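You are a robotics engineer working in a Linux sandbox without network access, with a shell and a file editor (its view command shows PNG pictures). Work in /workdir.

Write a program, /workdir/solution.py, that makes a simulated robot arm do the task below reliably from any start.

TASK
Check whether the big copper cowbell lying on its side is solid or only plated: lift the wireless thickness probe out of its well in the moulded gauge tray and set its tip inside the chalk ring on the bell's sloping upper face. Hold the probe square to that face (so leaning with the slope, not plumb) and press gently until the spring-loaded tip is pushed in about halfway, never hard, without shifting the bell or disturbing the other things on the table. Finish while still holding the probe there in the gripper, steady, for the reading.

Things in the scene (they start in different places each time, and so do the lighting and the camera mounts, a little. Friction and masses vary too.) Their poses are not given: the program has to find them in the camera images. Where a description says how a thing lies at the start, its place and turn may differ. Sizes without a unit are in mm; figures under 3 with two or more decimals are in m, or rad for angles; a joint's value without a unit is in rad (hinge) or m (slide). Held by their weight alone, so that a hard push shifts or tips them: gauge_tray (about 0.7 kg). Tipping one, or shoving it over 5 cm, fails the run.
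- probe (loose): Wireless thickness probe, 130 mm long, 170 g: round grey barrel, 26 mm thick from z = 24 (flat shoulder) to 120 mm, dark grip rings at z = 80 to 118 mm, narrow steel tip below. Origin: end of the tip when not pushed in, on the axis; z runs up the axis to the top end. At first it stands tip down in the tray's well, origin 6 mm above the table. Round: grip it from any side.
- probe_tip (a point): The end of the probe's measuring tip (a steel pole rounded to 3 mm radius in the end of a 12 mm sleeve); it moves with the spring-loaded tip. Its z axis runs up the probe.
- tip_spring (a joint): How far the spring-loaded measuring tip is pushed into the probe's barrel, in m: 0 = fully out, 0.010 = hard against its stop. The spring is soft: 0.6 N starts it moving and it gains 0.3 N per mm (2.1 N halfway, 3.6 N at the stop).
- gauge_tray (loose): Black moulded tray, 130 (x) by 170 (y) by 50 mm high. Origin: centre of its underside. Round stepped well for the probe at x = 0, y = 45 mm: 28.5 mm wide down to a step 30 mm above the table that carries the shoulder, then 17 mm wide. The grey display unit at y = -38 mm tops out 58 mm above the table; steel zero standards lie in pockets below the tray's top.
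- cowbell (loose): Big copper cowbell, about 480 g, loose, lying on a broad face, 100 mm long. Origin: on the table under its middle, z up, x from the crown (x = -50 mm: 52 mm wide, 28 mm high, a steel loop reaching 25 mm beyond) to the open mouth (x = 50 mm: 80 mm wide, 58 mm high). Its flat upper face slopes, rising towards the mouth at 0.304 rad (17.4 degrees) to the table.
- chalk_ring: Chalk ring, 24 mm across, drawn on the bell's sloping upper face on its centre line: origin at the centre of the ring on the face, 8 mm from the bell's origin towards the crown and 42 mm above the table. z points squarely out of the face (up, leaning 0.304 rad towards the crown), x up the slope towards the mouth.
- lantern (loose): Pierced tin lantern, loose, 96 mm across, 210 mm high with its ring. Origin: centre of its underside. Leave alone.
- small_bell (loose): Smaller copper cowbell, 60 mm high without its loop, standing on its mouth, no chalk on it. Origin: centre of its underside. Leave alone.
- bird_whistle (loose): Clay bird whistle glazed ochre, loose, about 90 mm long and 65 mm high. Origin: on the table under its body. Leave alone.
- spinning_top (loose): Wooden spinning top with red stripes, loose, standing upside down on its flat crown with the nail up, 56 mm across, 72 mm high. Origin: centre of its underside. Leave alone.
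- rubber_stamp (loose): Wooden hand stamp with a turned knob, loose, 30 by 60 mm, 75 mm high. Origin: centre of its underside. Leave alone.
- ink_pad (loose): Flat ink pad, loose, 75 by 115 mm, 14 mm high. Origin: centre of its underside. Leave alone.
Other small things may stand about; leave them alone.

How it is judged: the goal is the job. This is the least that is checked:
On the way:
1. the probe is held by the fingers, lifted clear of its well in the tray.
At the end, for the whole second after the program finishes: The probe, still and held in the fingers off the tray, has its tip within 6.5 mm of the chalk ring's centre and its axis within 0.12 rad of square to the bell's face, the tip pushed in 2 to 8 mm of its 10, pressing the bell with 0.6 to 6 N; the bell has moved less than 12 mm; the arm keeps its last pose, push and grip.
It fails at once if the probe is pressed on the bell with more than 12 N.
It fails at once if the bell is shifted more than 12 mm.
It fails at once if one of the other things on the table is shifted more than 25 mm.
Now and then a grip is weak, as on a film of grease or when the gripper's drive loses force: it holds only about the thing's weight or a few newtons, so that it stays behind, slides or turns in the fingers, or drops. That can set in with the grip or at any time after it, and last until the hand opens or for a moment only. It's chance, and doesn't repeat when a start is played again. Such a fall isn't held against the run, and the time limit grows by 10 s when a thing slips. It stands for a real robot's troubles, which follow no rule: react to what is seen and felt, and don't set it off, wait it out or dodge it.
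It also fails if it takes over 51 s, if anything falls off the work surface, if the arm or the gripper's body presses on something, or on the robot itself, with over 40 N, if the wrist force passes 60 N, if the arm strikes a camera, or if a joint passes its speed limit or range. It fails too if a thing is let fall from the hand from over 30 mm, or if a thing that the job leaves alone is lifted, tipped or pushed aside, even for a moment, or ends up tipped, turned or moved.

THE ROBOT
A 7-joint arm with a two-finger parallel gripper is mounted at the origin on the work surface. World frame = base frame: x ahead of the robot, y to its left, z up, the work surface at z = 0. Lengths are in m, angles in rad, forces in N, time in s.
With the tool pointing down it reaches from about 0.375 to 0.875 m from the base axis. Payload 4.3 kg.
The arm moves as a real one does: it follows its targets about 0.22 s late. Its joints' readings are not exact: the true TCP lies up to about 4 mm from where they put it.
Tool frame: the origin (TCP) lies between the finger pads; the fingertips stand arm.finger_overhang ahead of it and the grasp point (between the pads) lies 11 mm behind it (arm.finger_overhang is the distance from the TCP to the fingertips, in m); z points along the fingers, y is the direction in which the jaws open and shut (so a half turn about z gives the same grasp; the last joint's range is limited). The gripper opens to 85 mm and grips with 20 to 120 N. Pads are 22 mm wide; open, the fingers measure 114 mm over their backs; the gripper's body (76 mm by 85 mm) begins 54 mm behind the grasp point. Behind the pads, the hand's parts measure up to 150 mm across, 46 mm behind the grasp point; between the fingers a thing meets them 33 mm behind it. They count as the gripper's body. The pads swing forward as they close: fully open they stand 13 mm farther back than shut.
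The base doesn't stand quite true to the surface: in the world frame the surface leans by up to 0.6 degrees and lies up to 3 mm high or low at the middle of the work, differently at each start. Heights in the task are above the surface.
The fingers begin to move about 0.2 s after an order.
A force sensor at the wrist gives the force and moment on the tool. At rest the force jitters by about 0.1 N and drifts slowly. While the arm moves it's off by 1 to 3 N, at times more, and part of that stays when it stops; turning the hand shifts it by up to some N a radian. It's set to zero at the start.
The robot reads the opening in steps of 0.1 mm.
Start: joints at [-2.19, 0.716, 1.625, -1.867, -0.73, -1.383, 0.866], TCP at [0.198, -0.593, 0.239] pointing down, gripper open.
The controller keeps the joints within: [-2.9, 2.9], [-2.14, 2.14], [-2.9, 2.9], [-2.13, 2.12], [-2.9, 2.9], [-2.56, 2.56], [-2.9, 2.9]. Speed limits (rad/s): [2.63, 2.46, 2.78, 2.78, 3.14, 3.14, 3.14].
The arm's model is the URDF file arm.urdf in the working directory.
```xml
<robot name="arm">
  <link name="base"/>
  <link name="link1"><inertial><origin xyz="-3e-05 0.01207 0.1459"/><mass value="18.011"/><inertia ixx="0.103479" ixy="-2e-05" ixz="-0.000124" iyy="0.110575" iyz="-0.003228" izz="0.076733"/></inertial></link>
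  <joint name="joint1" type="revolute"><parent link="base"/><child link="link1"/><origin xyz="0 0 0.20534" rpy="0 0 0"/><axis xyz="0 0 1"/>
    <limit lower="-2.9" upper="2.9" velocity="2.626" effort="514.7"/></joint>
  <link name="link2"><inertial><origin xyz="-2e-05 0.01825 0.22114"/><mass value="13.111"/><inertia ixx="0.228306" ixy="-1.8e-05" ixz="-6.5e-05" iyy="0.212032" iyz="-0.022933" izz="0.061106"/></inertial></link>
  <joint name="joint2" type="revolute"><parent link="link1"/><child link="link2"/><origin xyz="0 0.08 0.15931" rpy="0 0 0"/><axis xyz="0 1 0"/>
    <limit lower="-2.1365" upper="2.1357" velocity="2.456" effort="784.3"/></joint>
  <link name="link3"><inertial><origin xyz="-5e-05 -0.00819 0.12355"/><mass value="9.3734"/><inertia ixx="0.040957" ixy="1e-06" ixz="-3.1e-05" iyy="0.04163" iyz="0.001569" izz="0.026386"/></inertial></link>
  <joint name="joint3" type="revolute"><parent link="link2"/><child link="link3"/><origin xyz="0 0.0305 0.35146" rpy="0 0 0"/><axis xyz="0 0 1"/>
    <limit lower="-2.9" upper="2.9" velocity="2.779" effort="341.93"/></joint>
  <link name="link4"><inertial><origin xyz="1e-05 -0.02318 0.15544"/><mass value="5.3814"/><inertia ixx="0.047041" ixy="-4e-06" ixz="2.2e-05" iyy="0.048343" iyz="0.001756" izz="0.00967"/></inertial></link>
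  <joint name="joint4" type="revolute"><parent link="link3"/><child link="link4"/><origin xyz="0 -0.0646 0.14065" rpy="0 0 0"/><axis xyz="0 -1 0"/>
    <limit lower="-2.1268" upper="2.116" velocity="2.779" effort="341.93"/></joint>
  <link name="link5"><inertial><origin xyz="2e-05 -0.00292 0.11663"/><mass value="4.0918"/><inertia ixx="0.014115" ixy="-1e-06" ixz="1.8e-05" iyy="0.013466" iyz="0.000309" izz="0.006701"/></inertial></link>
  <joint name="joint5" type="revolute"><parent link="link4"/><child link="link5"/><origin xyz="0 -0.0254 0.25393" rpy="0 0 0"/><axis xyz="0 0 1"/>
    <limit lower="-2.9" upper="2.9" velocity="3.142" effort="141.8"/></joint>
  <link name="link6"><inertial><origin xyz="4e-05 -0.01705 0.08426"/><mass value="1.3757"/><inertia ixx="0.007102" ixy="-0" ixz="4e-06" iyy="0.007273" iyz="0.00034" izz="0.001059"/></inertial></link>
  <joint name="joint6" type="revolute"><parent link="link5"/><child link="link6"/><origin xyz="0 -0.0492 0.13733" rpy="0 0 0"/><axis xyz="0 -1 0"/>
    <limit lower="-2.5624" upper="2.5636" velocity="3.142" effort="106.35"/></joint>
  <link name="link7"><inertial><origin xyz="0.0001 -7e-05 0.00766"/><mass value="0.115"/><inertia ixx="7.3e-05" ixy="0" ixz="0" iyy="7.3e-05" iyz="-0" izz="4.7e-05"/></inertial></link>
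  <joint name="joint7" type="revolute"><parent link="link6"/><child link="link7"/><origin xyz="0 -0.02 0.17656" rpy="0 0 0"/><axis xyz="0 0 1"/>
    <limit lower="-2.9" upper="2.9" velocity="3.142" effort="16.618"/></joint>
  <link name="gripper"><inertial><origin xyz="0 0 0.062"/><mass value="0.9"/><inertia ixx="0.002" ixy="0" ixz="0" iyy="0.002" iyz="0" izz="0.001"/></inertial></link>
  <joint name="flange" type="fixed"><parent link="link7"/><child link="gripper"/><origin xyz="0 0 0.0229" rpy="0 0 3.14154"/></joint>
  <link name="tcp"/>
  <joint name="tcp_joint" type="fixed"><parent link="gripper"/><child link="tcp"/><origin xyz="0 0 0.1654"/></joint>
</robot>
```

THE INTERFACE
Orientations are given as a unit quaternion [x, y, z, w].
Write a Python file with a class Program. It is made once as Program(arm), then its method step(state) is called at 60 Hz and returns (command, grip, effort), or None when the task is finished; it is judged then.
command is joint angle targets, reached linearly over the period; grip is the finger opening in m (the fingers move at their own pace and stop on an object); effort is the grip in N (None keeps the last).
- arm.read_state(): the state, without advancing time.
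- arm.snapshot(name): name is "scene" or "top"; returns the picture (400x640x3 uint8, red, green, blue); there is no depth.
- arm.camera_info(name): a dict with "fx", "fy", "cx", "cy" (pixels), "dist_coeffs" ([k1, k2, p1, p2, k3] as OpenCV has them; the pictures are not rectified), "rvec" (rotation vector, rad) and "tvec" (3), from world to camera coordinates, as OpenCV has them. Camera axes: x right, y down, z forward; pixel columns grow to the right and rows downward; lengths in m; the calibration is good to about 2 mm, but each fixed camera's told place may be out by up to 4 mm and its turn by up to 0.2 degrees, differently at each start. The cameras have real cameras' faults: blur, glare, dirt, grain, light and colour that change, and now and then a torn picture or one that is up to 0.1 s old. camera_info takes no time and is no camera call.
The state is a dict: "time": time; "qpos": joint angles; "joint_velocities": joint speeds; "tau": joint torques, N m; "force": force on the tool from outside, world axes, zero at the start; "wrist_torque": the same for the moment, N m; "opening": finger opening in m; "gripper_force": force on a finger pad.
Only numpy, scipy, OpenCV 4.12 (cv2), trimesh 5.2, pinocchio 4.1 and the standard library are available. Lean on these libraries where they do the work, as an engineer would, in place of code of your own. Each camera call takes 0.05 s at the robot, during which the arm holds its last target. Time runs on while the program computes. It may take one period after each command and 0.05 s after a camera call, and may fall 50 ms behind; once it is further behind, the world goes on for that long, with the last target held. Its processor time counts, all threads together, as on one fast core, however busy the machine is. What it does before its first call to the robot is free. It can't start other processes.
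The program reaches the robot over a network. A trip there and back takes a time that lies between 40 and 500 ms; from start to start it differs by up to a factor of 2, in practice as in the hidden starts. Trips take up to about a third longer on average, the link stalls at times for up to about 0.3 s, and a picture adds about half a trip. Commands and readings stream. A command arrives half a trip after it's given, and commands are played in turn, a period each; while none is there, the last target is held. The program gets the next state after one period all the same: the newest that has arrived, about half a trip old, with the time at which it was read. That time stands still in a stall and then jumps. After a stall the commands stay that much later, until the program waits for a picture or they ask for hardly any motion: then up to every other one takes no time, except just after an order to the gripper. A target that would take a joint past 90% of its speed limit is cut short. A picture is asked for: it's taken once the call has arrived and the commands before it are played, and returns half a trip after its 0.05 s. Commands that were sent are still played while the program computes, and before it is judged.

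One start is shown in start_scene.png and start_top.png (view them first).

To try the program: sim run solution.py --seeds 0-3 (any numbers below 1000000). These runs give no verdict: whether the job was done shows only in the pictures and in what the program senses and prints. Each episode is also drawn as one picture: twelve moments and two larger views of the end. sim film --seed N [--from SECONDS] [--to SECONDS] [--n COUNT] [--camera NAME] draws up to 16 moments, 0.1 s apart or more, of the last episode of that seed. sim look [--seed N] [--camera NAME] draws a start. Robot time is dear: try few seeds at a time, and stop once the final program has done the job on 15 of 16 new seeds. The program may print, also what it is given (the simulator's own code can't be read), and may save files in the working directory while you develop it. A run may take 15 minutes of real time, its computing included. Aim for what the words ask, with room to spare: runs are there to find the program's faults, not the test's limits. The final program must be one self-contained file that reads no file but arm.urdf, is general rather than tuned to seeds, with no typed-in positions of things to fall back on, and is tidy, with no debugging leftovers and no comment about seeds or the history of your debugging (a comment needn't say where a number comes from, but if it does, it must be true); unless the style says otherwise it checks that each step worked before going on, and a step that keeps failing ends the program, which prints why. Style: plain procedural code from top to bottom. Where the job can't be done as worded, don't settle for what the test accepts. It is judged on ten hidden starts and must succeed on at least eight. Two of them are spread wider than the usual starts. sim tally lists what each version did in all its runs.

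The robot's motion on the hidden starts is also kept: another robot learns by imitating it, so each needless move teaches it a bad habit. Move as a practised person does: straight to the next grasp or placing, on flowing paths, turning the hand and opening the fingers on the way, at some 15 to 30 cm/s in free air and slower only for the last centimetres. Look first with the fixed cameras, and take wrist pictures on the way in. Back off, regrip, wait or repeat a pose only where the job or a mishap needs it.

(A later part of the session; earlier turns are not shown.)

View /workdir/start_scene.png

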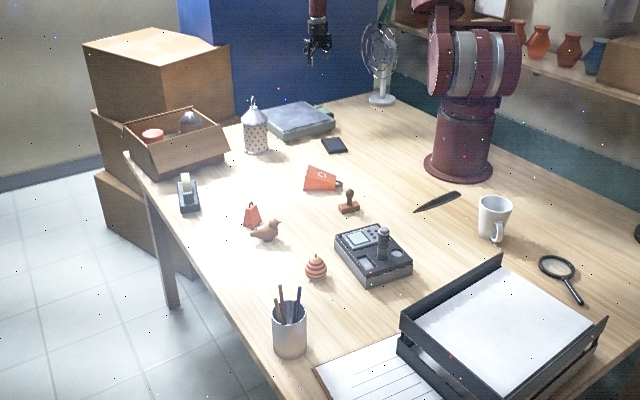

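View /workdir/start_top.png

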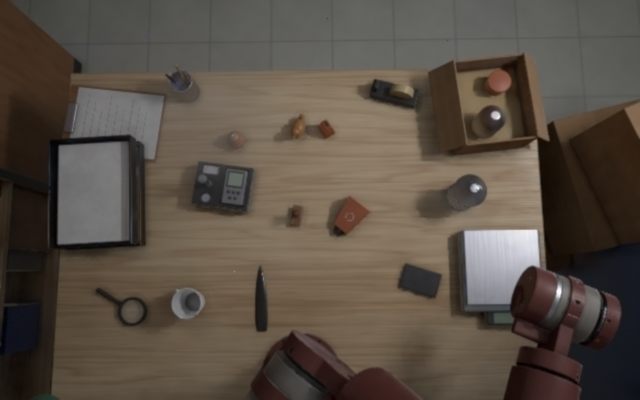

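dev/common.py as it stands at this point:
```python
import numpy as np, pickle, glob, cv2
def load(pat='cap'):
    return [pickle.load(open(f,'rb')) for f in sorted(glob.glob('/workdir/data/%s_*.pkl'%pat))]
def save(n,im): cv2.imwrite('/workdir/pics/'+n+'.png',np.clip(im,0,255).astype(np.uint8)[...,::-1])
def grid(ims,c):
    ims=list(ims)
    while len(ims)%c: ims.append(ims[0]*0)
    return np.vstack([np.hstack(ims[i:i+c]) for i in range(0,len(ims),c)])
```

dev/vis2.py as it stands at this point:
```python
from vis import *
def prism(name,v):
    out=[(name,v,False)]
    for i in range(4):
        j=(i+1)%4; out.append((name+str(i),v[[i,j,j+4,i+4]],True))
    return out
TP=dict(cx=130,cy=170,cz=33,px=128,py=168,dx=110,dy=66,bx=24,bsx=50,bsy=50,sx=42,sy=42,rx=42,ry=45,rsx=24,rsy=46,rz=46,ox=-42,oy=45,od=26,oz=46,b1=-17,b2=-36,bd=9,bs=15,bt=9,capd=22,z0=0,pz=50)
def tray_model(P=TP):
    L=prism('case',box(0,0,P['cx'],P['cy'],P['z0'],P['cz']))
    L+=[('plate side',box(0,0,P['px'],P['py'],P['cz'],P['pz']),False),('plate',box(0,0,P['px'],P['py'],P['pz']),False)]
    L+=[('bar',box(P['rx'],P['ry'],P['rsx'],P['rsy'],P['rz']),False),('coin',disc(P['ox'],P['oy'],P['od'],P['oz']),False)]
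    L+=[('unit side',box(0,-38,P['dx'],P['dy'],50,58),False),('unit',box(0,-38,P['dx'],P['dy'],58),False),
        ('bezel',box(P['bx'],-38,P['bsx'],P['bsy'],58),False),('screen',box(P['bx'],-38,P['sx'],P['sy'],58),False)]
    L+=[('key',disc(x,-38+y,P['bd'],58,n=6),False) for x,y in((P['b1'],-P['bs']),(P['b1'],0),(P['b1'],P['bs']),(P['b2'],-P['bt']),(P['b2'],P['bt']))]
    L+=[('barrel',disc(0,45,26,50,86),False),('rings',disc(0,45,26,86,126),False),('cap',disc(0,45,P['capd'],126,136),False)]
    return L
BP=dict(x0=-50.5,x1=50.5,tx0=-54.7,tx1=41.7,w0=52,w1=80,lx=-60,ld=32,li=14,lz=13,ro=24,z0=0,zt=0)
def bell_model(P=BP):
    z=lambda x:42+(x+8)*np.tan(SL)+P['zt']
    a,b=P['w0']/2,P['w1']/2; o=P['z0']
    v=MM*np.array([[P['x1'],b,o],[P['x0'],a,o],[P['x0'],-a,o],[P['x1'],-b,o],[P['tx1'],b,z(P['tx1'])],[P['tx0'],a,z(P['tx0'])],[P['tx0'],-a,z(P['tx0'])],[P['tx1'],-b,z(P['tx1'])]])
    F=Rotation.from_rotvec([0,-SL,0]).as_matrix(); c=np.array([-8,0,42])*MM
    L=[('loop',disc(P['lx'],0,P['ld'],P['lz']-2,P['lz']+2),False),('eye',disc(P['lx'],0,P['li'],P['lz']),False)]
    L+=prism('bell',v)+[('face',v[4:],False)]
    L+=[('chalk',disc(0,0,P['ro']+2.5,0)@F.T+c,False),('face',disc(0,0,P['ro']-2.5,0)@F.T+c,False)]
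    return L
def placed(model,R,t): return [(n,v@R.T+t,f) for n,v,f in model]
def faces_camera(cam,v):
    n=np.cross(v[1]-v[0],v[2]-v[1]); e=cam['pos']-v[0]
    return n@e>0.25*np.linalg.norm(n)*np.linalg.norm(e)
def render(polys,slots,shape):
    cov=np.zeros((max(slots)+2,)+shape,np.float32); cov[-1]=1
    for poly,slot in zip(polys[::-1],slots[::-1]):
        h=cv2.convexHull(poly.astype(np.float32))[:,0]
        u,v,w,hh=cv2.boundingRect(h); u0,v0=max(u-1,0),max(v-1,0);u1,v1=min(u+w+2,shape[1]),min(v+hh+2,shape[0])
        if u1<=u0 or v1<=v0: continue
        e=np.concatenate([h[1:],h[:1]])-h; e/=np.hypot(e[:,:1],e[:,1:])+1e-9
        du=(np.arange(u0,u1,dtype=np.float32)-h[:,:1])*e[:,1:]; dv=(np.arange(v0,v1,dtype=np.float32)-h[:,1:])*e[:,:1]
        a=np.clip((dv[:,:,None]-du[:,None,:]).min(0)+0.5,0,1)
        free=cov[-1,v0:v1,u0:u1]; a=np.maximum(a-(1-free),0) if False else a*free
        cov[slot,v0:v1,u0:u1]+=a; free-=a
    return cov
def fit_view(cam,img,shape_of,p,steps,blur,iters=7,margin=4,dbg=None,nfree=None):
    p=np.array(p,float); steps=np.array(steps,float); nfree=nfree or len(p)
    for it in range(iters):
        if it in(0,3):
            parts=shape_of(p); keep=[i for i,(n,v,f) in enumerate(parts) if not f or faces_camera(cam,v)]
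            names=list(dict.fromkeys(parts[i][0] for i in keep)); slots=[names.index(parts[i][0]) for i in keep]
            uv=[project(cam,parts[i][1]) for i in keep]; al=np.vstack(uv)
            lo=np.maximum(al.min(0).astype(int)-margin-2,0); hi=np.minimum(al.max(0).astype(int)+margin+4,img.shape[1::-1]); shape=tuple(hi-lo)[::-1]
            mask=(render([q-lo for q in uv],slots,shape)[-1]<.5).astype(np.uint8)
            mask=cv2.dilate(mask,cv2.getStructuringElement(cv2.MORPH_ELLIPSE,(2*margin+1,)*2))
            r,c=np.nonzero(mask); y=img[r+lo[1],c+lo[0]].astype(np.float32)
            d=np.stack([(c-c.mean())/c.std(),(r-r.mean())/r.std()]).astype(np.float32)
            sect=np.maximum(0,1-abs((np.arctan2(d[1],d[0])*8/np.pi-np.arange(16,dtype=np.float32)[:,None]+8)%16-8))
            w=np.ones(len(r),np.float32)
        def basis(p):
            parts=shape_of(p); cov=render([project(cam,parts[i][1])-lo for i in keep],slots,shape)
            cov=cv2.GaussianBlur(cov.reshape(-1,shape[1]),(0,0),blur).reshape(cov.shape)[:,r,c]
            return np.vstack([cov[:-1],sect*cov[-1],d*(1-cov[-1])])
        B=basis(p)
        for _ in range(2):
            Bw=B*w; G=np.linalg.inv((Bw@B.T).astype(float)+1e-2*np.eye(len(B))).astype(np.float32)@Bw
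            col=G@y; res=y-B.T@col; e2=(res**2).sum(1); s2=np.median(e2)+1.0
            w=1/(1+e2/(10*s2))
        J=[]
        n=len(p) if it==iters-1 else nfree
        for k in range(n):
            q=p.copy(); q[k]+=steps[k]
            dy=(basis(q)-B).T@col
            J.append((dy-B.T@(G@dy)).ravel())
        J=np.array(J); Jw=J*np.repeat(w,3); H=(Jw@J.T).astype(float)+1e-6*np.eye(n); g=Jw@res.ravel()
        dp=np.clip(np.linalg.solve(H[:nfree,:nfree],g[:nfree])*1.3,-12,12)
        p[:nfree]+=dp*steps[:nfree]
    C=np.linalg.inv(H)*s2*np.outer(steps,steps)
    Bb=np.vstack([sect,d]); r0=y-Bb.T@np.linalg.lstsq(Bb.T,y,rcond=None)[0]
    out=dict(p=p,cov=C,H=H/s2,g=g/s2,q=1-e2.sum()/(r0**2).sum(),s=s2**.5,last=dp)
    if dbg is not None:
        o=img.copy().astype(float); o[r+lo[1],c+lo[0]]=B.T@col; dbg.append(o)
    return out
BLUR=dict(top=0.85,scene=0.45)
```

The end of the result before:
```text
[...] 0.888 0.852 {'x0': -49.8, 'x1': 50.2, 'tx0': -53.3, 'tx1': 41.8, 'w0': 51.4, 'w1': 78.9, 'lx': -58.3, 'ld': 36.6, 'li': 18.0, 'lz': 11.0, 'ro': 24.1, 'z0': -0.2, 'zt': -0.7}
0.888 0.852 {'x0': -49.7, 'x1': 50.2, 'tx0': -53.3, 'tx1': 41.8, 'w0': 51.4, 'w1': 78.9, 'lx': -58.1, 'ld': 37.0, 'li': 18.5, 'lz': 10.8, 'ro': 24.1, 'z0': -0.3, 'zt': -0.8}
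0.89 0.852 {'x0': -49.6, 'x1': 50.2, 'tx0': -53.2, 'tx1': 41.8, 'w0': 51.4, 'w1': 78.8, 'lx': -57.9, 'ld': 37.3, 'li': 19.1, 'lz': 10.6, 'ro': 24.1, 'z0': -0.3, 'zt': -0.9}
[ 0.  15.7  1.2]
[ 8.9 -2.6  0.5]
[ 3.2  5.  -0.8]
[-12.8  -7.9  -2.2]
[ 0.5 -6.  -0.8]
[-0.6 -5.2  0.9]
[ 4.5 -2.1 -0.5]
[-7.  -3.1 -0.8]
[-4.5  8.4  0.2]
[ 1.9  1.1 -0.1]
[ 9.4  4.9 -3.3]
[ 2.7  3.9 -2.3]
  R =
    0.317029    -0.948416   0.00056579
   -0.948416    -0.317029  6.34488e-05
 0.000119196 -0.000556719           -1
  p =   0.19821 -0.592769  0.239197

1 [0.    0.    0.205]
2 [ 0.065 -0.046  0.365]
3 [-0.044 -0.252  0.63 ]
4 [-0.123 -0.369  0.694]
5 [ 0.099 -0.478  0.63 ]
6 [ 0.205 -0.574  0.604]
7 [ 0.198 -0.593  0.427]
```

```bash
cd /workdir/dev; cat > k2.py <<'E'
import pinocchio as pin, numpy as np
from scipy.spatial.transform import Rotation as Ro
from scipy.optimize import least_squares
np.set_printoptions(precision=2,suppress=True,linewidth=200)
m=pin.buildModelFromUrdf('/workdir/arm.urdf');d=m.createData();f=m.getFrameId('tcp')
q0=np.array([-2.19, 0.716, 1.625, -1.867, -0.73, -1.383, 0.866])
L=np.array([2.9,2.14,2.9,2.12,2.9,2.56,2.9])-.05
def fk(q): pin.framesForwardKinematics(m,d,q);return d.oMf[f].copy()
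def ik(T,qr):
    def r(q):
        A=fk(q);return np.r_[1000*(A.translation-T.translation),300*pin.log3(T.rotation.T@A.rotation),.3*(q-qr)]
    s=least_squares(r,qr,bounds=(-L,L));return s.x,np.linalg.norm(s.fun[:6])
R0=fk(q0).rotation
for x in(.38,.42,.46,.5,.6,.7):
  for y in(-.2,-.1,0.,.15,.3):
    qr=q0.copy();a=np.arctan2(y,x)+1.25;qr[0]+=a;qr[6]+=a
    qa,e=ik(pin.SE3(R0,np.array([x,y,.1])),qr)
    n=np.array([-np.sin(.304),0,np.cos(.304)]);R=Ro.from_rotvec([0,-.304,0]).as_matrix()@R0
    q,e2=ik(pin.SE3(R,np.array([x,y,.042])+n*.095),qa);fk(q)
    print(x,y,qa,round(e,1),q,round(e2,1),d.oMi[4].translation)
E
python k2.py
```

```text
0.38 -0.2 [-0.26  0.52 -0.15 -2.07  0.14 -0.56  0.74] 0.0 [ 0.02  0.74 -0.93 -2.07  1.3  -0.8  -0.52] 0.0 [0.29 0.08 0.76]
0.38 -0.1 [ 0.16  0.58 -0.4  -2.07  0.41 -0.56  0.72] 0.0 [ 0.4   1.16 -1.38 -2.07  1.54 -1.26 -0.42] 24.4 [0.35 0.26 0.62]
0.38 0.0 [ 0.48  0.61 -0.49 -2.07  0.51 -0.58  0.88] 0.0 [ 0.79  1.18 -1.41 -2.07  1.5  -1.18 -0.03] 36.7 [0.23 0.38 0.61]
0.38 0.15 [ 0.71  0.55 -0.29 -2.07  0.29 -0.56  1.47] 0.0 [ 1.33  1.23 -1.41 -2.07  1.53 -1.05  0.49] 11.3 [0.01 0.45 0.59]
0.38 0.3 [ 0.59  0.49  0.24 -2.07 -0.2  -0.6   2.21] 0.0 [ 1.46  0.65 -0.59 -2.07  0.27 -0.35  2.  ] 0.0 [-0.03  0.27  0.78]
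0.42 -0.2 [-0.42  0.5   0.1  -2.07 -0.09 -0.58  0.99] 0.0 [-0.12  0.54 -0.55 -2.07  0.96 -0.54 -0.15] 0.0 [0.23 0.03 0.8 ]
0.42 -0.1 [-0.02  0.52 -0.13 -2.07  0.12 -0.56  1.01] 0.0 [ 0.44  1.15 -1.36 -2.07  1.61 -1.2  -0.4 ] 1.6 [0.34 0.27 0.62]
0.42 0.0 [ 0.28  0.54 -0.21 -2.07  0.21 -0.55  1.17] 0.0 [ 0.78  1.17 -1.38 -2.07  1.57 -1.13 -0.06] 12.1 [0.24 0.37 0.62]
0.42 0.15 [ 0.48  0.51 -0.03 -2.07  0.03 -0.56  1.67] 0.0 [ 1.22  0.79 -0.95 -2.07  1.13 -0.51  0.78] 0.0 [0.04 0.32 0.75]
0.42 0.3 [ 0.35  0.5   0.49 -2.07 -0.38 -0.65  2.33] 0.0 [ 1.27  0.6  -0.45 -2.07  0.02 -0.33  2.15] 0.0 [0.02 0.26 0.79]
0.46 -0.2 [-0.6   0.5   0.37 -2.07 -0.3  -0.63  1.22] 0.0 [-0.24  0.47 -0.29 -2.07  0.68 -0.43  0.17] 0.0 [ 0.21 -0.    0.81]
0.46 -0.1 [-0.22  0.5   0.14 -2.07 -0.12 -0.58  1.25] 0.0 [ 0.27  0.58 -0.65 -2.07  1.02 -0.49  0.1 ] 0.0 [0.21 0.12 0.8 ]
0.46 0.0 [ 0.06  0.5   0.06 -2.07 -0.06 -0.57  1.41] 0.0 [ 0.67  0.69 -0.84 -2.07  1.16 -0.53  0.27] 0.0 [0.17 0.22 0.78]
0.46 0.15 [ 0.24  0.49  0.23 -2.07 -0.2  -0.6   1.86] 0.0 [ 1.03  0.63 -0.65 -2.07  0.68 -0.34  1.16] 0.0 [0.08 0.25 0.79]
0.46 0.3 [ 0.09  0.55  0.78 -2.07 -0.57 -0.75  2.47] 0.0 [ 1.07  0.56 -0.28 -2.07 -0.24 -0.34  2.31] 0.0 [0.07 0.24 0.79]
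0.5 -0.2 [-0.8   0.53  0.68 -2.07 -0.51 -0.71  1.45] 0.0 [-0.35  0.44 -0.07 -2.07  0.41 -0.38  0.48] 0.0 [ 0.21 -0.03  0.81]
0.5 -0.1 [-0.43  0.5   0.43 -2.07 -0.34 -0.64  1.48] 0.0 [ 0.11  0.49 -0.36 -2.07  0.65 -0.37  0.48] 0.0 [0.21 0.07 0.81]
0.5 0.0 [-0.18  0.5   0.36 -2.07 -0.29 -0.62  1.63] 0.0 [ 0.49  0.54 -0.5  -2.07  0.71 -0.35  0.69] 0.0 [0.18 0.15 0.8 ]
0.5 0.15 [-0.02  0.51  0.53 -2.07 -0.41 -0.67  2.04] 0.0 [ 0.85  0.57 -0.44 -2.07  0.31 -0.29  1.47] 0.0 [0.12 0.22 0.79]
0.5 0.3 [-0.2   0.68  1.16 -2.07 -0.8  -0.94  2.66] 0.0 [ 0.84  0.52 -0.09 -2.07 -0.48 -0.37  2.46] 0.0 [0.13 0.21 0.79]
0.6 -0.2 [-1.17  0.92  1.44 -1.97 -0.99 -1.23  1.9 ] 0.0 [-0.64  0.46  0.43 -2.07 -0.3  -0.36  1.24] 0.0 [ 0.23 -0.1   0.79]
0.6 -0.1 [-1.05  0.89  1.47 -2.05 -0.97 -1.2   2.1 ] 0.0 [-0.25  0.46  0.18 -2.07 -0.16 -0.32  1.29] 0.0 [ 0.23 -0.01  0.8 ]
0.6 0.0 [-0.88  0.86  1.45 -2.07 -0.96 -1.16  2.26] 0.0 [ 0.07  0.48  0.04 -2.07 -0.18 -0.29  1.51] 0.0 [0.23 0.06 0.8 ]
0.6 0.15 [-0.62  0.9   1.46 -2.02 -0.98 -1.21  2.49] 0.0 [ 0.33  0.5   0.09 -2.07 -0.51 -0.33  2.11] 0.0 [0.21 0.12 0.79]
0.6 0.3 [-0.33  0.96  1.42 -1.84 -1.   -1.29  2.63] 0.0 [ 0.16  0.53  0.62 -2.07 -0.97 -0.6   2.75] 0.0 [0.27 0.1  0.77]
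0.7 -0.2 [-0.99  1.03  1.38 -1.64 -1.04 -1.38  1.79] 0.0 [-1.19  0.77  1.34 -2.07 -1.12 -0.83  1.99] 0.0 [ 0.23 -0.32  0.67]
0.7 -0.1 [-0.88  1.01  1.39 -1.72 -1.02 -1.34  1.97] 0.0 [-0.79  0.58  0.92 -2.07 -0.94 -0.56  2.01] 0.0 [ 0.27 -0.17  0.75]
0.7 0.0 [-0.75  1.    1.4  -1.74 -1.02 -1.33  2.12] 0.0 [-0.53  0.55  0.79 -2.07 -0.94 -0.53  2.17] 0.0 [ 0.29 -0.09  0.76]
0.7 0.15 [-0.52  1.02  1.39 -1.68 -1.03 -1.36  2.3 ] 0.0 [-0.42  0.63  1.02 -2.07 -1.12 -0.74  2.56] 0.0 [ 0.34 -0.07  0.73]
0.7 0.3 [-0.25  1.08  1.37 -1.5  -1.06 -1.43  2.41] 0.0 [-0.36  0.92  1.43 -1.96 -1.32 -1.21  2.81] 0.0 [ 0.44 -0.06  0.61]
```

```bash
cd /workdir/dev; cat > part1.py <<'E'
"""Lift the thickness probe out of its tray and press it, square, into the chalk ring on the cowbell.

Outline: fit drawn models of the tray and the bell to both fixed cameras; grip the probe from above;
carry it to just over the ring; look at the probe in the hand and correct the aim; feel the face and
push the tip halfway in.  The job is the generator do_job() near the end of the file.
"""
import os

import cv2
import numpy as np
import pinocchio as pin
from scipy import fft
from scipy.interpolate import CubicSpline
from scipy.optimize import least_squares

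cv2.setNumThreads(1)

# ---------------------------------------------------------------- constants
DT = 1 / 60
MM = 1e-3
UP = np.array([0.0, 0.0, 1.0])

SLOPE = 0.304
RING = pin.SE3(pin.exp3(np.array([0, -SLOPE, 0])), MM * np.array([-8, 0, 42]))   # in the bell's frame
WELL = pin.SE3(np.eye(3), MM * np.array([0, 45, 6]))     # the standing probe, in the tray's frame
PAD_BACK = 11 * MM            # the grasp point lies this far behind the TCP
GRIP_HEIGHT = 106 * MM        # grasp point on the probe, from its tip
GRIP_FORCE = 60.0
OPEN = 60 * MM
HOVER = 35 * MM               # more than the probe can slide without leaving the fingers
FAST, SLOW, ACCEL = 0.28, 0.06, 0.7
JOINT_RANGE = np.array([2.9, 2.14, 2.9, 2.12, 2.9, 2.56, 2.9])
JOINT_SPEED = 0.55 * np.array([2.63, 2.46, 2.78, 2.78, 3.14, 3.14, 3.14])

BLUR = {"top": 0.85, "scene": 0.45}                      # pixels
CELL, PLAN_ORIGIN, PLAN_SIZE, PLAN_Z = 5 * MM, np.array([0.16, -0.64]), (160, 256), 46 * MM

URDF = os.path.join(os.path.dirname(os.path.abspath(__file__)), "arm.urdf")
ARM = pin.buildModelFromUrdf(URDF if os.path.exists(URDF) else "arm.urdf")
ARM_DATA = ARM.createData()
TCP = ARM.getFrameId("tcp")


class Failed(Exception):
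    """A step that cannot be made to work; it ends the program."""


# ---------------------------------------------------------------- geometry
def unit(v):
    return v / np.linalg.norm(v)


def turn(rotvec):
    return pin.exp3(np.asarray(rotvec, float))


def shifted(pose, offset):
    return pin.SE3(pose.rotation, pose.translation + offset)


def on_table(p):
    """Pose of a thing standing at p = (x, y, yaw)."""
    return pin.SE3(turn([0, 0, p[2]]), np.array([p[0], p[1], 0.0]))


def swing(a, b):
    """The least rotation that takes direction a to direction b."""
    return pin.Quaternion.FromTwoVectors(a, b).matrix()


# ---------------------------------------------------------------- models of the things
# A model is a list of convex patches (colour name, corners, one-sided), painted in that order.
# Sizes that the task does not give were measured from camera pictures.
def box(x, y, size_x, size_y, *heights):
    return MM * np.array([[x + a * size_x / 2, y + b * size_y / 2, z]
                          for z in heights for a, b in ((1, 1), (-1, 1), (-1, -1), (1, -1))])


def disc(x, y, width, *heights, n=12):
    angles = np.arange(n) * 2 * np.pi / n
    return MM * np.array([[x + width / 2 * np.cos(a), y + width / 2 * np.sin(a), z]
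                          for z in heights for a in angles])


def block(name, corners):
    """The outline and the four sides of a solid given by four lower and four upper corners."""
    sides = [(f"{name} {i}", corners[[i, (i + 1) % 4, (i + 1) % 4 + 4, i + 4]], True) for i in range(4)]
    return [(name, corners, False)] + sides


def placed(model, pose):
    return [(name, corners @ pose.rotation.T + pose.translation, sided) for name, corners, sided in model]


TRAY = block("case", box(0, 0, 133.5, 172, 1.5, 36)) + [(name, corners, False) for name, corners in [
    ("plate side", box(0, 0, 128.7, 168.5, 36, 50.3)), ("plate", box(0, 0, 128.7, 168.5, 50.3)),
    ("bar", box(44, 44.5, 24.7, 45.5, 44.5)), ("coin", disc(-44, 45, 26.6, 47)),
    ("unit side", box(0, -38, 107, 64.5, 50, 58)), ("unit", box(0, -38, 107, 64.5, 58)),
    ("bezel", box(22, -38, 48.5, 48.5, 58)), ("screen", box(22, -38, 41.6, 43, 58)),
    *[("key", disc(x, y, 11, 58, n=6)) for x, y in ((-18, -53), (-18, -38), (-18, -23), (-36, -46), (-36, -30))],
    ("barrel", disc(0, 45, 26, 50, 86)), ("rings", disc(0, 45, 26, 86, 126)), ("cap", disc(0, 45, 22.5, 126, 136))]]

BELL_BODY = MM * np.array([[50.2, 39.4, 0], [-49.6, 25.7, 0], [-49.6, -25.7, 0], [50.2, -39.4, 0],
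                           [41.8, 39.4, 57], [-53.2, 25.7, 27.2], [-53.2, -25.7, 27.2], [41.8, -39.4, 57]])
BELL = ([("loop", disc(-58, 0, 37, 9, 13), False), ("eye", disc(-58, 0, 19, 11), False)]
        + block("body", BELL_BODY) + [("face", BELL_BODY[4:], False)]
        + placed([("chalk", disc(0, 0, 26.5, 0), False), ("face", disc(0, 0, 21.5, 0), False)], RING))


# ---------------------------------------------------------------- cameras and model fitting
def make_camera(arm, name):
    info = arm.camera_info(name)
    rotation = turn(np.ravel(info["rvec"]))
    return {"name": name, "R": rotation, "pos": -rotation.T @ np.ravel(info["tvec"]),
            "f": np.array([info["fx"], info["fy"]]), "c": np.array([info["cx"], info["cy"]]),
            "dist": np.asarray(info["dist_coeffs"], float)}


def project(cam, points):
    p = (points - cam["pos"]) @ cam["R"].T
    return p[..., :2] / p[..., 2:] * cam["f"] + cam["c"]


def photograph(arm, cam):
    picture = arm.snapshot(cam["name"])
    if cam["dist"].any():
        matrix = np.array([[cam["f"][0], 0, cam["c"][0]], [0, cam["f"][1], cam["c"][1]], [0, 0, 1]])
        picture = cv2.undistort(picture, matrix, cam["dist"])
    return picture.astype(np.float32)


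def faces_camera(cam, corners):
    normal = np.cross(corners[1] - corners[0], corners[2] - corners[1])
    return unit(normal) @ unit(cam["pos"] - corners[0]) > 0.25


def paint(polygons, slots, shape):
    """Share of each pixel that each colour covers; the last layer is the background."""
    cover = np.zeros((max(slots) + 2,) + shape, np.float32)
    cover[-1] = 1
    for polygon, slot in zip(polygons[::-1], slots[::-1]):
        hull = cv2.convexHull(polygon.astype(np.float32))[:, 0]
        u, v, w, h = cv2.boundingRect(hull)
        u0, v0, u1, v1 = max(u - 1, 0), max(v - 1, 0), min(u + w + 2, shape[1]), min(v + h + 2, shape[0])
        if u1 <= u0 or v1 <= v0:
            continue
        edge = np.concatenate([hull[1:], hull[:1]]) - hull
        edge /= np.hypot(edge[:, :1], edge[:, 1:]) + 1e-9
        du = (np.arange(u0, u1, dtype=np.float32) - hull[:, :1]) * edge[:, 1:]
        dv = (np.arange(v0, v1, dtype=np.float32) - hull[:, 1:]) * edge[:, :1]
        free = cover[-1, v0:v1, u0:u1]
        share = np.clip((dv[:, :, None] - du[:, None, :]).min(0) + 0.5, 0, 1) * free
        cover[slot, v0:v1, u0:u1] += share
        free -= share
    return cover


def fit_model(cam, picture, model, pose_of, p, steps, margin=4):
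    """Adjust p until the model, drawn at pose_of(p), matches the picture.

    The patches' colours and those of the background around them are solved for at each step, so the
    lighting does not matter.  Returns p, its covariance, and the share of the picture explained.
    """
    p, steps = np.array(p, float), np.array(steps)
    for _ in range(3):
        shown = [patch for patch, (_, corners, sided) in zip(model, placed(model, pose_of(p)))
                 if not sided or faces_camera(cam, corners)]
        names = list(dict.fromkeys(patch[0] for patch in shown))
        slots = [names.index(patch[0]) for patch in shown]
        points = np.vstack([patch[1] for patch in shown])
        cuts = np.cumsum([len(patch[1]) for patch in shown])[:-1]

        def pixels(p):
            pose = pose_of(p)
            return project(cam, points @ pose.rotation.T + pose.translation)

        start = pixels(p)
        low = np.maximum(start.min(0).astype(int) - margin - 2, 0)
        high = np.minimum(start.max(0).astype(int) + margin + 4, picture.shape[1::-1])
        shape = tuple(high - low)[::-1]
        mask = paint(np.split(start - low, cuts), slots, shape)[-1] < 0.5 if min(shape) > 2 * margin else None
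        if mask is None or mask.sum() < 30:
            return {"p": p, "cov": np.eye(len(p)), "quality": 0.0}
        halo = cv2.getStructuringElement(cv2.MORPH_ELLIPSE, (2 * margin + 1,) * 2)
        rows, cols = np.nonzero(cv2.dilate(mask.astype(np.uint8), halo))
        seen = picture[rows + low[1], cols + low[0]]
        ramps = np.float32([(cols - cols.mean()) / cols.std(), (rows - rows.mean()) / rows.std()])
        bearing = np.arctan2(ramps[1], ramps[0]) * 8 / np.pi
        sectors = np.maximum(0, 1 - abs((bearing - np.arange(16, dtype=np.float32)[:, None] + 8) % 16 - 8))

        def layers(p):
            cover = paint(np.split(pixels(p) - low, cuts), slots, shape)
            cover = cv2.GaussianBlur(cover.reshape(-1, shape[1]), (0, 0), BLUR[cam["name"]])
            cover = cover.reshape(-1, *shape)[:, rows, cols]
            return np.vstack([cover[:-1], sectors * cover[-1], ramps * (1 - cover[-1])])

        weight = np.ones(len(rows), np.float32)
        for _ in range(4):
            basis = layers(p)
            for _ in range(2):
                normal = ((basis * weight) @ basis.T).astype(float) + 0.01 * np.eye(len(basis))
                solver = np.linalg.inv(normal).astype(np.float32) @ (basis * weight)
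                colours = solver @ seen
                residual = seen - basis.T @ colours
                error = (residual ** 2).sum(1)
                noise = np.median(error) + 1
                weight = 1 / (1 + error / (10 * noise))
            changes = [(layers(p + step) - basis).T @ colours for step in np.diag(steps)]
            jac = np.array([(change - basis.T @ (solver @ change)).ravel() for change in changes])
            weighted = jac * np.repeat(weight, 3)
            hessian = (weighted @ jac.T).astype(float) + 1e-3 * np.eye(len(p))
            move = np.clip(1.5 * np.linalg.solve(hessian, weighted @ residual.ravel()), -12, 12)
            p = p + move * steps
            if abs(move).max() < 0.4:
                break
        if abs(pixels(p) - start).max() < 1.2 and abs(move).max() < 1:
            break
    smooth = np.vstack([sectors, ramps]).T
    plain = seen - smooth @ np.linalg.lstsq(smooth, seen, rcond=1e-4)[0]
    return {"p": p, "cov": np.linalg.inv(hessian) * noise * np.outer(steps, steps),
            "quality": 1 - error.sum() / ((plain ** 2).sum() + len(rows))}


def edge_spectrum(cam, picture):
    """Fourier transform of the picture's edge directions (as doubled angles) in a plan view of the table."""
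    grid = np.dstack([np.indices(PLAN_SIZE).transpose(1, 2, 0) * CELL + PLAN_ORIGIN, np.full(PLAN_SIZE, PLAN_Z)])
    plan = cv2.remap(cv2.GaussianBlur(np.log(picture + 8), (0, 0), 0.7), project(cam, grid).astype(np.float32),
                     None, cv2.INTER_LINEAR, borderMode=cv2.BORDER_REPLICATE)
    gx, gy = cv2.Sobel(plan, -1, 0, 1), cv2.Sobel(plan, -1, 1, 0)
    power = (gx * gx + gy * gy).sum(2)
    usual = cv2.GaussianBlur(np.sqrt(power), (0, 0), 8) ** 2
    field = np.dstack([(gx * gx - gy * gy).sum(2), 2 * (gx * gy).sum(2)]) / (power + usual + 1e-4)[..., None]
    field = cv2.GaussianBlur(field, (0, 0), 0.8)
    return fft.fft2(field[..., 0] + 1j * field[..., 1])


def search_table(cams, spectra, outlines, count):
    """The likeliest places (x, y, yaw) of a thing with these outlines, by the edges in all cameras."""
    yaws = np.arange(36) * np.pi / 18
    starts, ends = np.vstack(outlines), np.vstack([np.roll(o, -1, 0) for o in outlines])
    counts = np.ceil(np.linalg.norm(ends - starts, axis=1) / (CELL / 2)).astype(int)
    points = np.vstack([np.linspace(a, b, 2 * n + 1)[1::2] for a, b, n in zip(starts, ends, counts)])
    tangents = np.repeat(ends - starts, counts, 0)
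    middle = np.append(PLAN_ORIGIN + CELL * np.array(PLAN_SIZE) / 2, PLAN_Z)
    scores = []
    for yaw in yaws:
        total = 0
        for name, spectrum in spectra.items():
            ray = middle - cams[name]["pos"]
            flatten = np.column_stack([np.eye(2), -ray[:2] / ray[2]]) @ turn([0, 0, yaw])
            cells = np.round((points - PLAN_Z * UP) @ flatten.T / CELL).astype(int)
            along = tangents @ flatten.T @ [1, 1j]
            template = np.zeros(PLAN_SIZE, np.complex64)
            np.add.at(template, tuple(cells.T), -(along / abs(along)) ** 2 / len(points))
            total = total + spectrum * fft.fft2(template).conj()
        scores.append(fft.ifft2(total).real)
    scores, places = np.array(scores), []
    for _ in range(count):
        k, i, j = np.unravel_index(scores.argmax(), scores.shape)
        places.append(np.append(PLAN_ORIGIN + CELL * np.array([i, j]), yaws[k]))
        scores[np.arange(k - 2, k + 3) % len(yaws), max(i - 5, 0):i + 6, max(j - 5, 0):j + 6] = -np.inf
    return places


def outlines_of(model, names):
    return [corners for name, corners, _ in model if name in names]
E
cat > t3.py <<'E'
from common import *; import time,os
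os.chdir('/workdir'); exec(open('dev/part1.py').read())
class A:
    def __init__(s,d): s.d=d
    def camera_info(s,n): return s.d['info'][n]
for d in load():
    cams={k:make_camera(A(d),k) for k in('top','scene')}
    for i in range(2):
      img={k:d['img'][k][i].astype(np.float32) for k in cams}
      t=time.time();F={k:edge_spectrum(cams[k],img[k]) for k in cams}
      for nm,M,ol in(('tray',TRAY,('plate','unit','screen','bar','coin')),('bell',BELL,('face',))):
        c=search_table(cams,F,outlines_of(M,ol),2); t1=time.time()
        print(nm,c[0].round(2),end=' ')
        for k in cams:
            f=fit_model(cams[k],img[k],M,on_table,c[0],[3e-4,3e-4,.005])
            print(k,(f['p']*[1e3,1e3,57.3]).round(1),(np.sqrt(np.diag(f['cov']))*[1e3,1e3,57.3]).round(2),'q %.2f'%(f['quality']),end=' ')
        t2=time.time();print('t %.2f %.2f'%(t1-t,t2-t1),'wrong q',[round(float(fit_model(cams[k],img[k],M,on_table,c[1],[3e-4,3e-4,.005])['quality']),2) for k in cams]);t=time.time()
E
OMP_NUM_THREADS=1 python t3.py
```

```text
tray [0.56 0.15 5.93] top [554.  147.7 336.6] [0.02 0.02 0.02] q 0.94 scene [551.4 156.3 336.7] [0.03 0.04 0.03] q 0.84 t 0.20 0.25 wrong q [0.38, 0.63]
bell [ 0.55 -0.18  5.59] top [ 547.  -183.7  323.8] [0.08 0.06 0.08] q 0.83 scene [ 546.9 -168.1  324.3] [0.04 0.05 0.07] q 0.90 t 0.09 0.12 wrong q [0.78, 0.7]
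tray [0.56 0.15 5.93] top [554.  147.7 336.6] [0.02 0.02 0.02] q 0.94 scene [551.5 156.3 336.7] [0.03 0.04 0.02] q 0.83 t 0.13 0.20 wrong q [0.37, 0.6]
bell [ 0.55 -0.18  5.59] top [ 547.2 -183.5  323.8] [0.07 0.06 0.08] q 0.84 scene [ 547.  -168.1  324.3] [0.04 0.05 0.07] q 0.90 t 0.12 0.12 wrong q [0.78, 0.71]
tray [ 0.53 -0.27  0.52] top [ 526.2 -267.6   25.7] [0.03 0.03 0.02] q 0.94 scene [ 537.5 -262.4   25.8] [0.05 0.06 0.05] q 0.85 t 0.12 0.20 wrong q [0.32, 0.7]
bell [0.53 0.27 0.  ] top [527.5 272.6  -7.4] [0.04 0.03 0.06] q 0.97 scene [536.5 270.2  -6.8] [0.03 0.03 0.05] q 0.91 t 0.07 0.11 wrong q [0.9, 0.79]
tray [ 0.53 -0.27  0.52] top [ 526.2 -267.7   25.7] [0.03 0.03 0.02] q 0.94 scene [ 537.4 -262.5   25.8] [0.05 0.06 0.05] q 0.85 t 0.11 0.20 wrong q [0.32, 0.69]
bell [0.53 0.27 0.  ] top [527.5 272.6  -7.4] [0.05 0.04 0.06] q 0.97 scene [536.5 270.2  -6.9] [0.03 0.04 0.05] q 0.91 t 0.09 0.12 wrong q [0.9, 0.79]
tray [ 0.52 -0.15  0.  ] top [ 525.1 -144.     4.8] [0.02 0.02 0.02] q 0.93 scene [ 530.1 -136.1    4.2] [0.03 0.04 0.03] q 0.93 t 0.12 0.22 wrong q [0.38, 0.76]
bell [0.48 0.18 5.76] top [480.2 175.4 333.2] [0.04 0.04 0.06] q 0.90 scene [483.6 180.7 332.3] [0.03 0.03 0.05] q 0.93 t 0.12 0.12 wrong q [0.9, 0.72]
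tray [ 0.52 -0.15  0.  ] top [ 525.1 -144.1    4.8] [0.02 0.02 0.02] q 0.93 scene [ 530.1 -136.1    4.2] [0.03 0.04 0.03] q 0.93 t 0.16 0.31 wrong q [0.38, 0.76]
bell [0.48 0.18 5.76] top [480.2 175.4 333.2] [0.04 0.04 0.06] q 0.90 scene [483.6 180.7 332.3] [0.03 0.03 0.05] q 0.93 t 0.11 0.12 wrong q [0.9, 0.72]
tray [0.57 0.15 5.76] top [574.4 145.6 332.2] [0.04 0.04 0.04] q 0.78 scene [560.5 139.5 332.3] [0.03 0.04 0.03] q 0.85 t 0.18 0.35 wrong q [0.35, 0.68]
bell [ 0.56 -0.16  0.35] top [ 571.3 -158.4   20.6] [0.06 0.06 0.08] q 0.86 scene [ 558.7 -166.1   18.4] [0.05 0.06 0.08] q 0.94 t 0.08 0.11 wrong q [0.67, 0.67]
tray [0.57 0.15 5.76] top [574.4 145.6 332.2] [0.04 0.04 0.04] q 0.78 scene [560.3 138.8 332.3] [0.03 0.03 0.03] q 0.84 t 0.14 0.31 wrong q [0.35, 0.56]
bell [ 0.56 -0.16  0.35] top [ 571.3 -158.4   20.6] [0.06 0.06 0.08] q 0.86 scene [ 558.7 -166.    18.2] [0.05 0.07 0.08] q 0.94 t 0.16 0.21 wrong q [0.67, 0.62]
tray [0.57 0.18 5.93] top [571.2 176.2 335.9] [0.02 0.02 0.02] q 0.96 scene [571.9 177.8 336. ] [0.02 0.03 0.02] q 0.85 t 0.17 0.30 wrong q [0.37, 0.44]
bell [ 0.54 -0.23  5.76] top [ 538.3 -225.4  334.7] [0.05 0.05 0.06] q 0.92 scene [ 539.1 -230.9  334.1] [0.06 0.09 0.1 ] q 0.81 t 0.09 0.10 wrong q [0.3, 0.25]
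tray [0.57 0.18 5.93] top [571.2 176.2 335.9] [0.02 0.02 0.02] q 0.96 scene [571.9 177.8 336. ] [0.03 0.03 0.02] q 0.83 t 0.18 0.23 wrong q [0.36, 0.4]
bell [ 0.54 -0.23  5.76] top [ 538.3 -225.4  334.8] [0.05 0.05 0.06] q 0.92 scene [ 539.  -231.3  334. ] [0.06 0.09 0.1 ] q 0.79 t 0.11 0.10 wrong q [0.29, 0.18]
tray [ 0.42 -0.27  6.11] top [ 411.1 -266.1  347.4] [0.02 0.02 0.02] q 0.93 scene [ 416.7 -267.9  347.6] [0.06 0.08 0.05] q 0.82 t 0.16 0.19 wrong q [0.45, 0.65]
bell [0.57 0.24 5.76] top [565.9 247.6 323.3] [0.03 0.03 0.05] q 0.98 scene [565.4 242.6 324.1] [0.03 0.04 0.06] q 0.77 t 0.09 0.13 wrong q [0.83, 0.41]
tray [ 0.42 -0.27  6.11] top [ 411.1 -266.1  347.4] [0.02 0.02 0.02] q 0.93 scene [ 416.8 -267.6  347.6] [0.06 0.09 0.05] q 0.82 t 0.16 0.25 wrong q [0.41, 0.65]
bell [0.57 0.24 5.76] top [565.9 247.7 323.2] [0.03 0.03 0.05] q 0.98 scene [565.4 242.6 324.1] [0.03 0.04 0.06] q 0.76 t 0.13 0.13 wrong q [0.79, 0.35]
tray [0.62 0.27 6.11] top [620.9 267.4 353.1] [0.03 0.03 0.03] q 0.93 scene [625.7 268.5 352.9] [0.02 0.03 0.03] q 0.81 t 0.21 0.22 wrong q [0.33, 0.28]
bell [ 0.59 -0.2   6.11] top [ 587.2 -195.7  347.3] [0.05 0.04 0.06] q 0.95 scene [ 591.6 -197.7  346.9] [0.06 0.1  0.1 ] q 0.78 t 0.12 0.08 wrong q [0.54, 0.07]
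tray [0.62 0.27 6.11] top [620.9 267.4 353.2] [0.03 0.03 0.03] q 0.94 scene [625.8 268.4 352.8] [0.02 0.03 0.03] q 0.81 t 0.14 0.20 wrong q [0.32, 0.28]
bell [ 0.59 -0.2   6.11] top [ 587.6 -194.8  348.4] [0.06 0.05 0.08] q 0.94 scene [ 592.  -197.7  346.7] [0.07 0.1  0.11] q 0.77 t 0.11 0.13 wrong q [0.63, 0.09]
tray [ 0.5  -0.08  5.93] top [507.6 -83.8 344.4] [0.02 0.02 0.02] q 0.94 scene [504.1 -82.4 344.5] [0.03 0.04 0.03] q 0.93 t 0.19 0.27 wrong q [0.25, 0.77]
bell [0.55 0.25 0.52] top [544.2 256.4  26.3] [0.05 0.04 0.06] q 0.89 scene [537.4 253.5  25.6] [0.03 0.04 0.06] q 0.79 t 0.12 0.22 wrong q [0.8, 0.12]
tray [ 0.5  -0.08  5.93] top [507.6 -83.8 344.4] [0.02 0.02 0.02] q 0.94 scene [504.1 -82.4 344.5] [0.03 0.04 0.03] q 0.92 t 0.15 0.21 wrong q [0.25, 0.77]
bell [0.55 0.25 0.52] top [544.2 256.4  26.3] [0.05 0.04 0.05] q 0.88 scene [537.4 253.5  25.6] [0.04 0.04 0.06] q 0.79 t 0.10 0.18 wrong q [0.8, 0.12]
tray [ 0.63 -0.26  0.35] top [ 628.2 -259.9   15.8] [0.03 0.03 0.02] q 0.95 scene [ 627.4 -247.9   15.6] [0.04 0.06 0.04] q 0.89 t 0.16 0.31 wrong q [0.55, 0.74]
bell [0.58 0.19 0.7 ] top [580.  184.4  34.6] [0.06 0.06 0.09] q 0.87 scene [576.1 191.9  33.4] [0.04 0.04 0.05] q 0.95 t 0.08 0.11 wrong q [0.78, 0.46]
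tray [ 0.63 -0.26  0.35] top [ 628.2 -259.9   15.8] [0.02 0.03 0.02] q 0.95 scene [ 627.4 -247.9   15.6] [0.04 0.06 0.04] q 0.89 t 0.15 0.32 wrong q [0.55, 0.74]
bell [0.58 0.19 0.7 ] top [580.  184.4  34.4] [0.06 0.06 0.08] q 0.87 scene [576.1 191.9  33.4] [0.04 0.04 0.05] q 0.94 t 0.12 0.14 wrong q [0.76, 0.5]
tray [0.63 0.18 0.35] top [627.5 174.7  16.3] [0.03 0.02 0.02] q 0.94 scene [631.9 180.8  16.4] [0.02 0.02 0.02] q 0.63 t 0.15 0.33 wrong q [0.27, 0.19]
bell [ 0.58 -0.22  6.11] top [ 574.1 -224.4  349.7] [0.07 0.07 0.09] q 0.89 scene [ 576.2 -222.9  349.6] [0.05 0.07 0.07] q 0.88 t 0.12 0.05 wrong q [0.64, -0.07]
tray [0.63 0.18 0.35] top [627.5 174.7  16.3] [0.03 0.02 0.03] q 0.94 scene [631.9 180.7  16.4] [0.02 0.02 0.02] q 0.64 t 0.16 0.37 wrong q [0.27, 0.2]
bell [ 0.58 -0.22  6.11] top [ 574.2 -224.4  349.8] [0.07 0.07 0.09] q 0.89 scene [ 576.2 -222.9  349.6] [0.05 0.07 0.07] q 0.88 t 0.12 0.06 wrong q [0.63, -0.05]
tray [0.48 0.31 5.76] top [471.1 305.2 333.2] [0.02 0.03 0.02] q 0.94 scene [481.4 311.5 332.4] [0.02 0.02 0.02] q 0.60 t 0.16 0.36 wrong q [0.3, 0.02]
bell [ 0.49 -0.16  5.76] top [ 481.1 -159.4  331.7] [0.09 0.1  0.12] q 0.86 scene [ 490.6 -155.   330.1] [0.07 0.1  0.11] q 0.60 t 0.12 0.12 wrong q [0.26, -0.03]
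tray [0.48 0.31 5.76] top [471.  305.1 333. ] [0.03 0.03 0.03] q 0.93 scene [481.4 311.5 332.3] [0.02 0.02 0.02] q 0.60 t 0.12 0.34 wrong q [0.25, 0.01]
bell [ 0.49 -0.16  5.76] top [ 481.6 -159.   334. ] [0.09 0.14 0.16] q 0.88 scene [ 490.6 -155.   330.2] [0.07 0.1  0.11] q 0.60 t 0.11 0.13 wrong q [0.31, -0.02]
tray [0.55 0.09 5.93] top [547.5  89.8 339.6] [0.03 0.02 0.02] q 0.90 scene [548.6  93.9 339.7] [0.02 0.03 0.02] q 0.89 t 0.17 0.17 wrong q [0.44, 0.63]
bell [ 0.54 -0.25  0.52] top [ 530.7 -253.7   29.9] [0.07 0.07 0.09] q 0.71 scene [ 533.5 -249.6   27.2] [0.05 0.07 0.08] q 0.94 t 0.16 0.13 wrong q [0.36, 0.5]
tray [0.55 0.09 5.93] top [547.4  89.9 339.6] [0.03 0.02 0.02] q 0.91 scene [548.6  93.9 339.7] [0.02 0.03 0.02] q 0.89 t 0.16 0.16 wrong q [0.44, 0.63]
bell [ 0.54 -0.25  0.52] top [ 530.7 -253.7   29.9] [0.07 0.07 0.09] q 0.71 scene [ 533.5 -249.6   27.2] [0.05 0.07 0.08] q 0.95 t 0.09 0.10 wrong q [0.36, 0.5]
```

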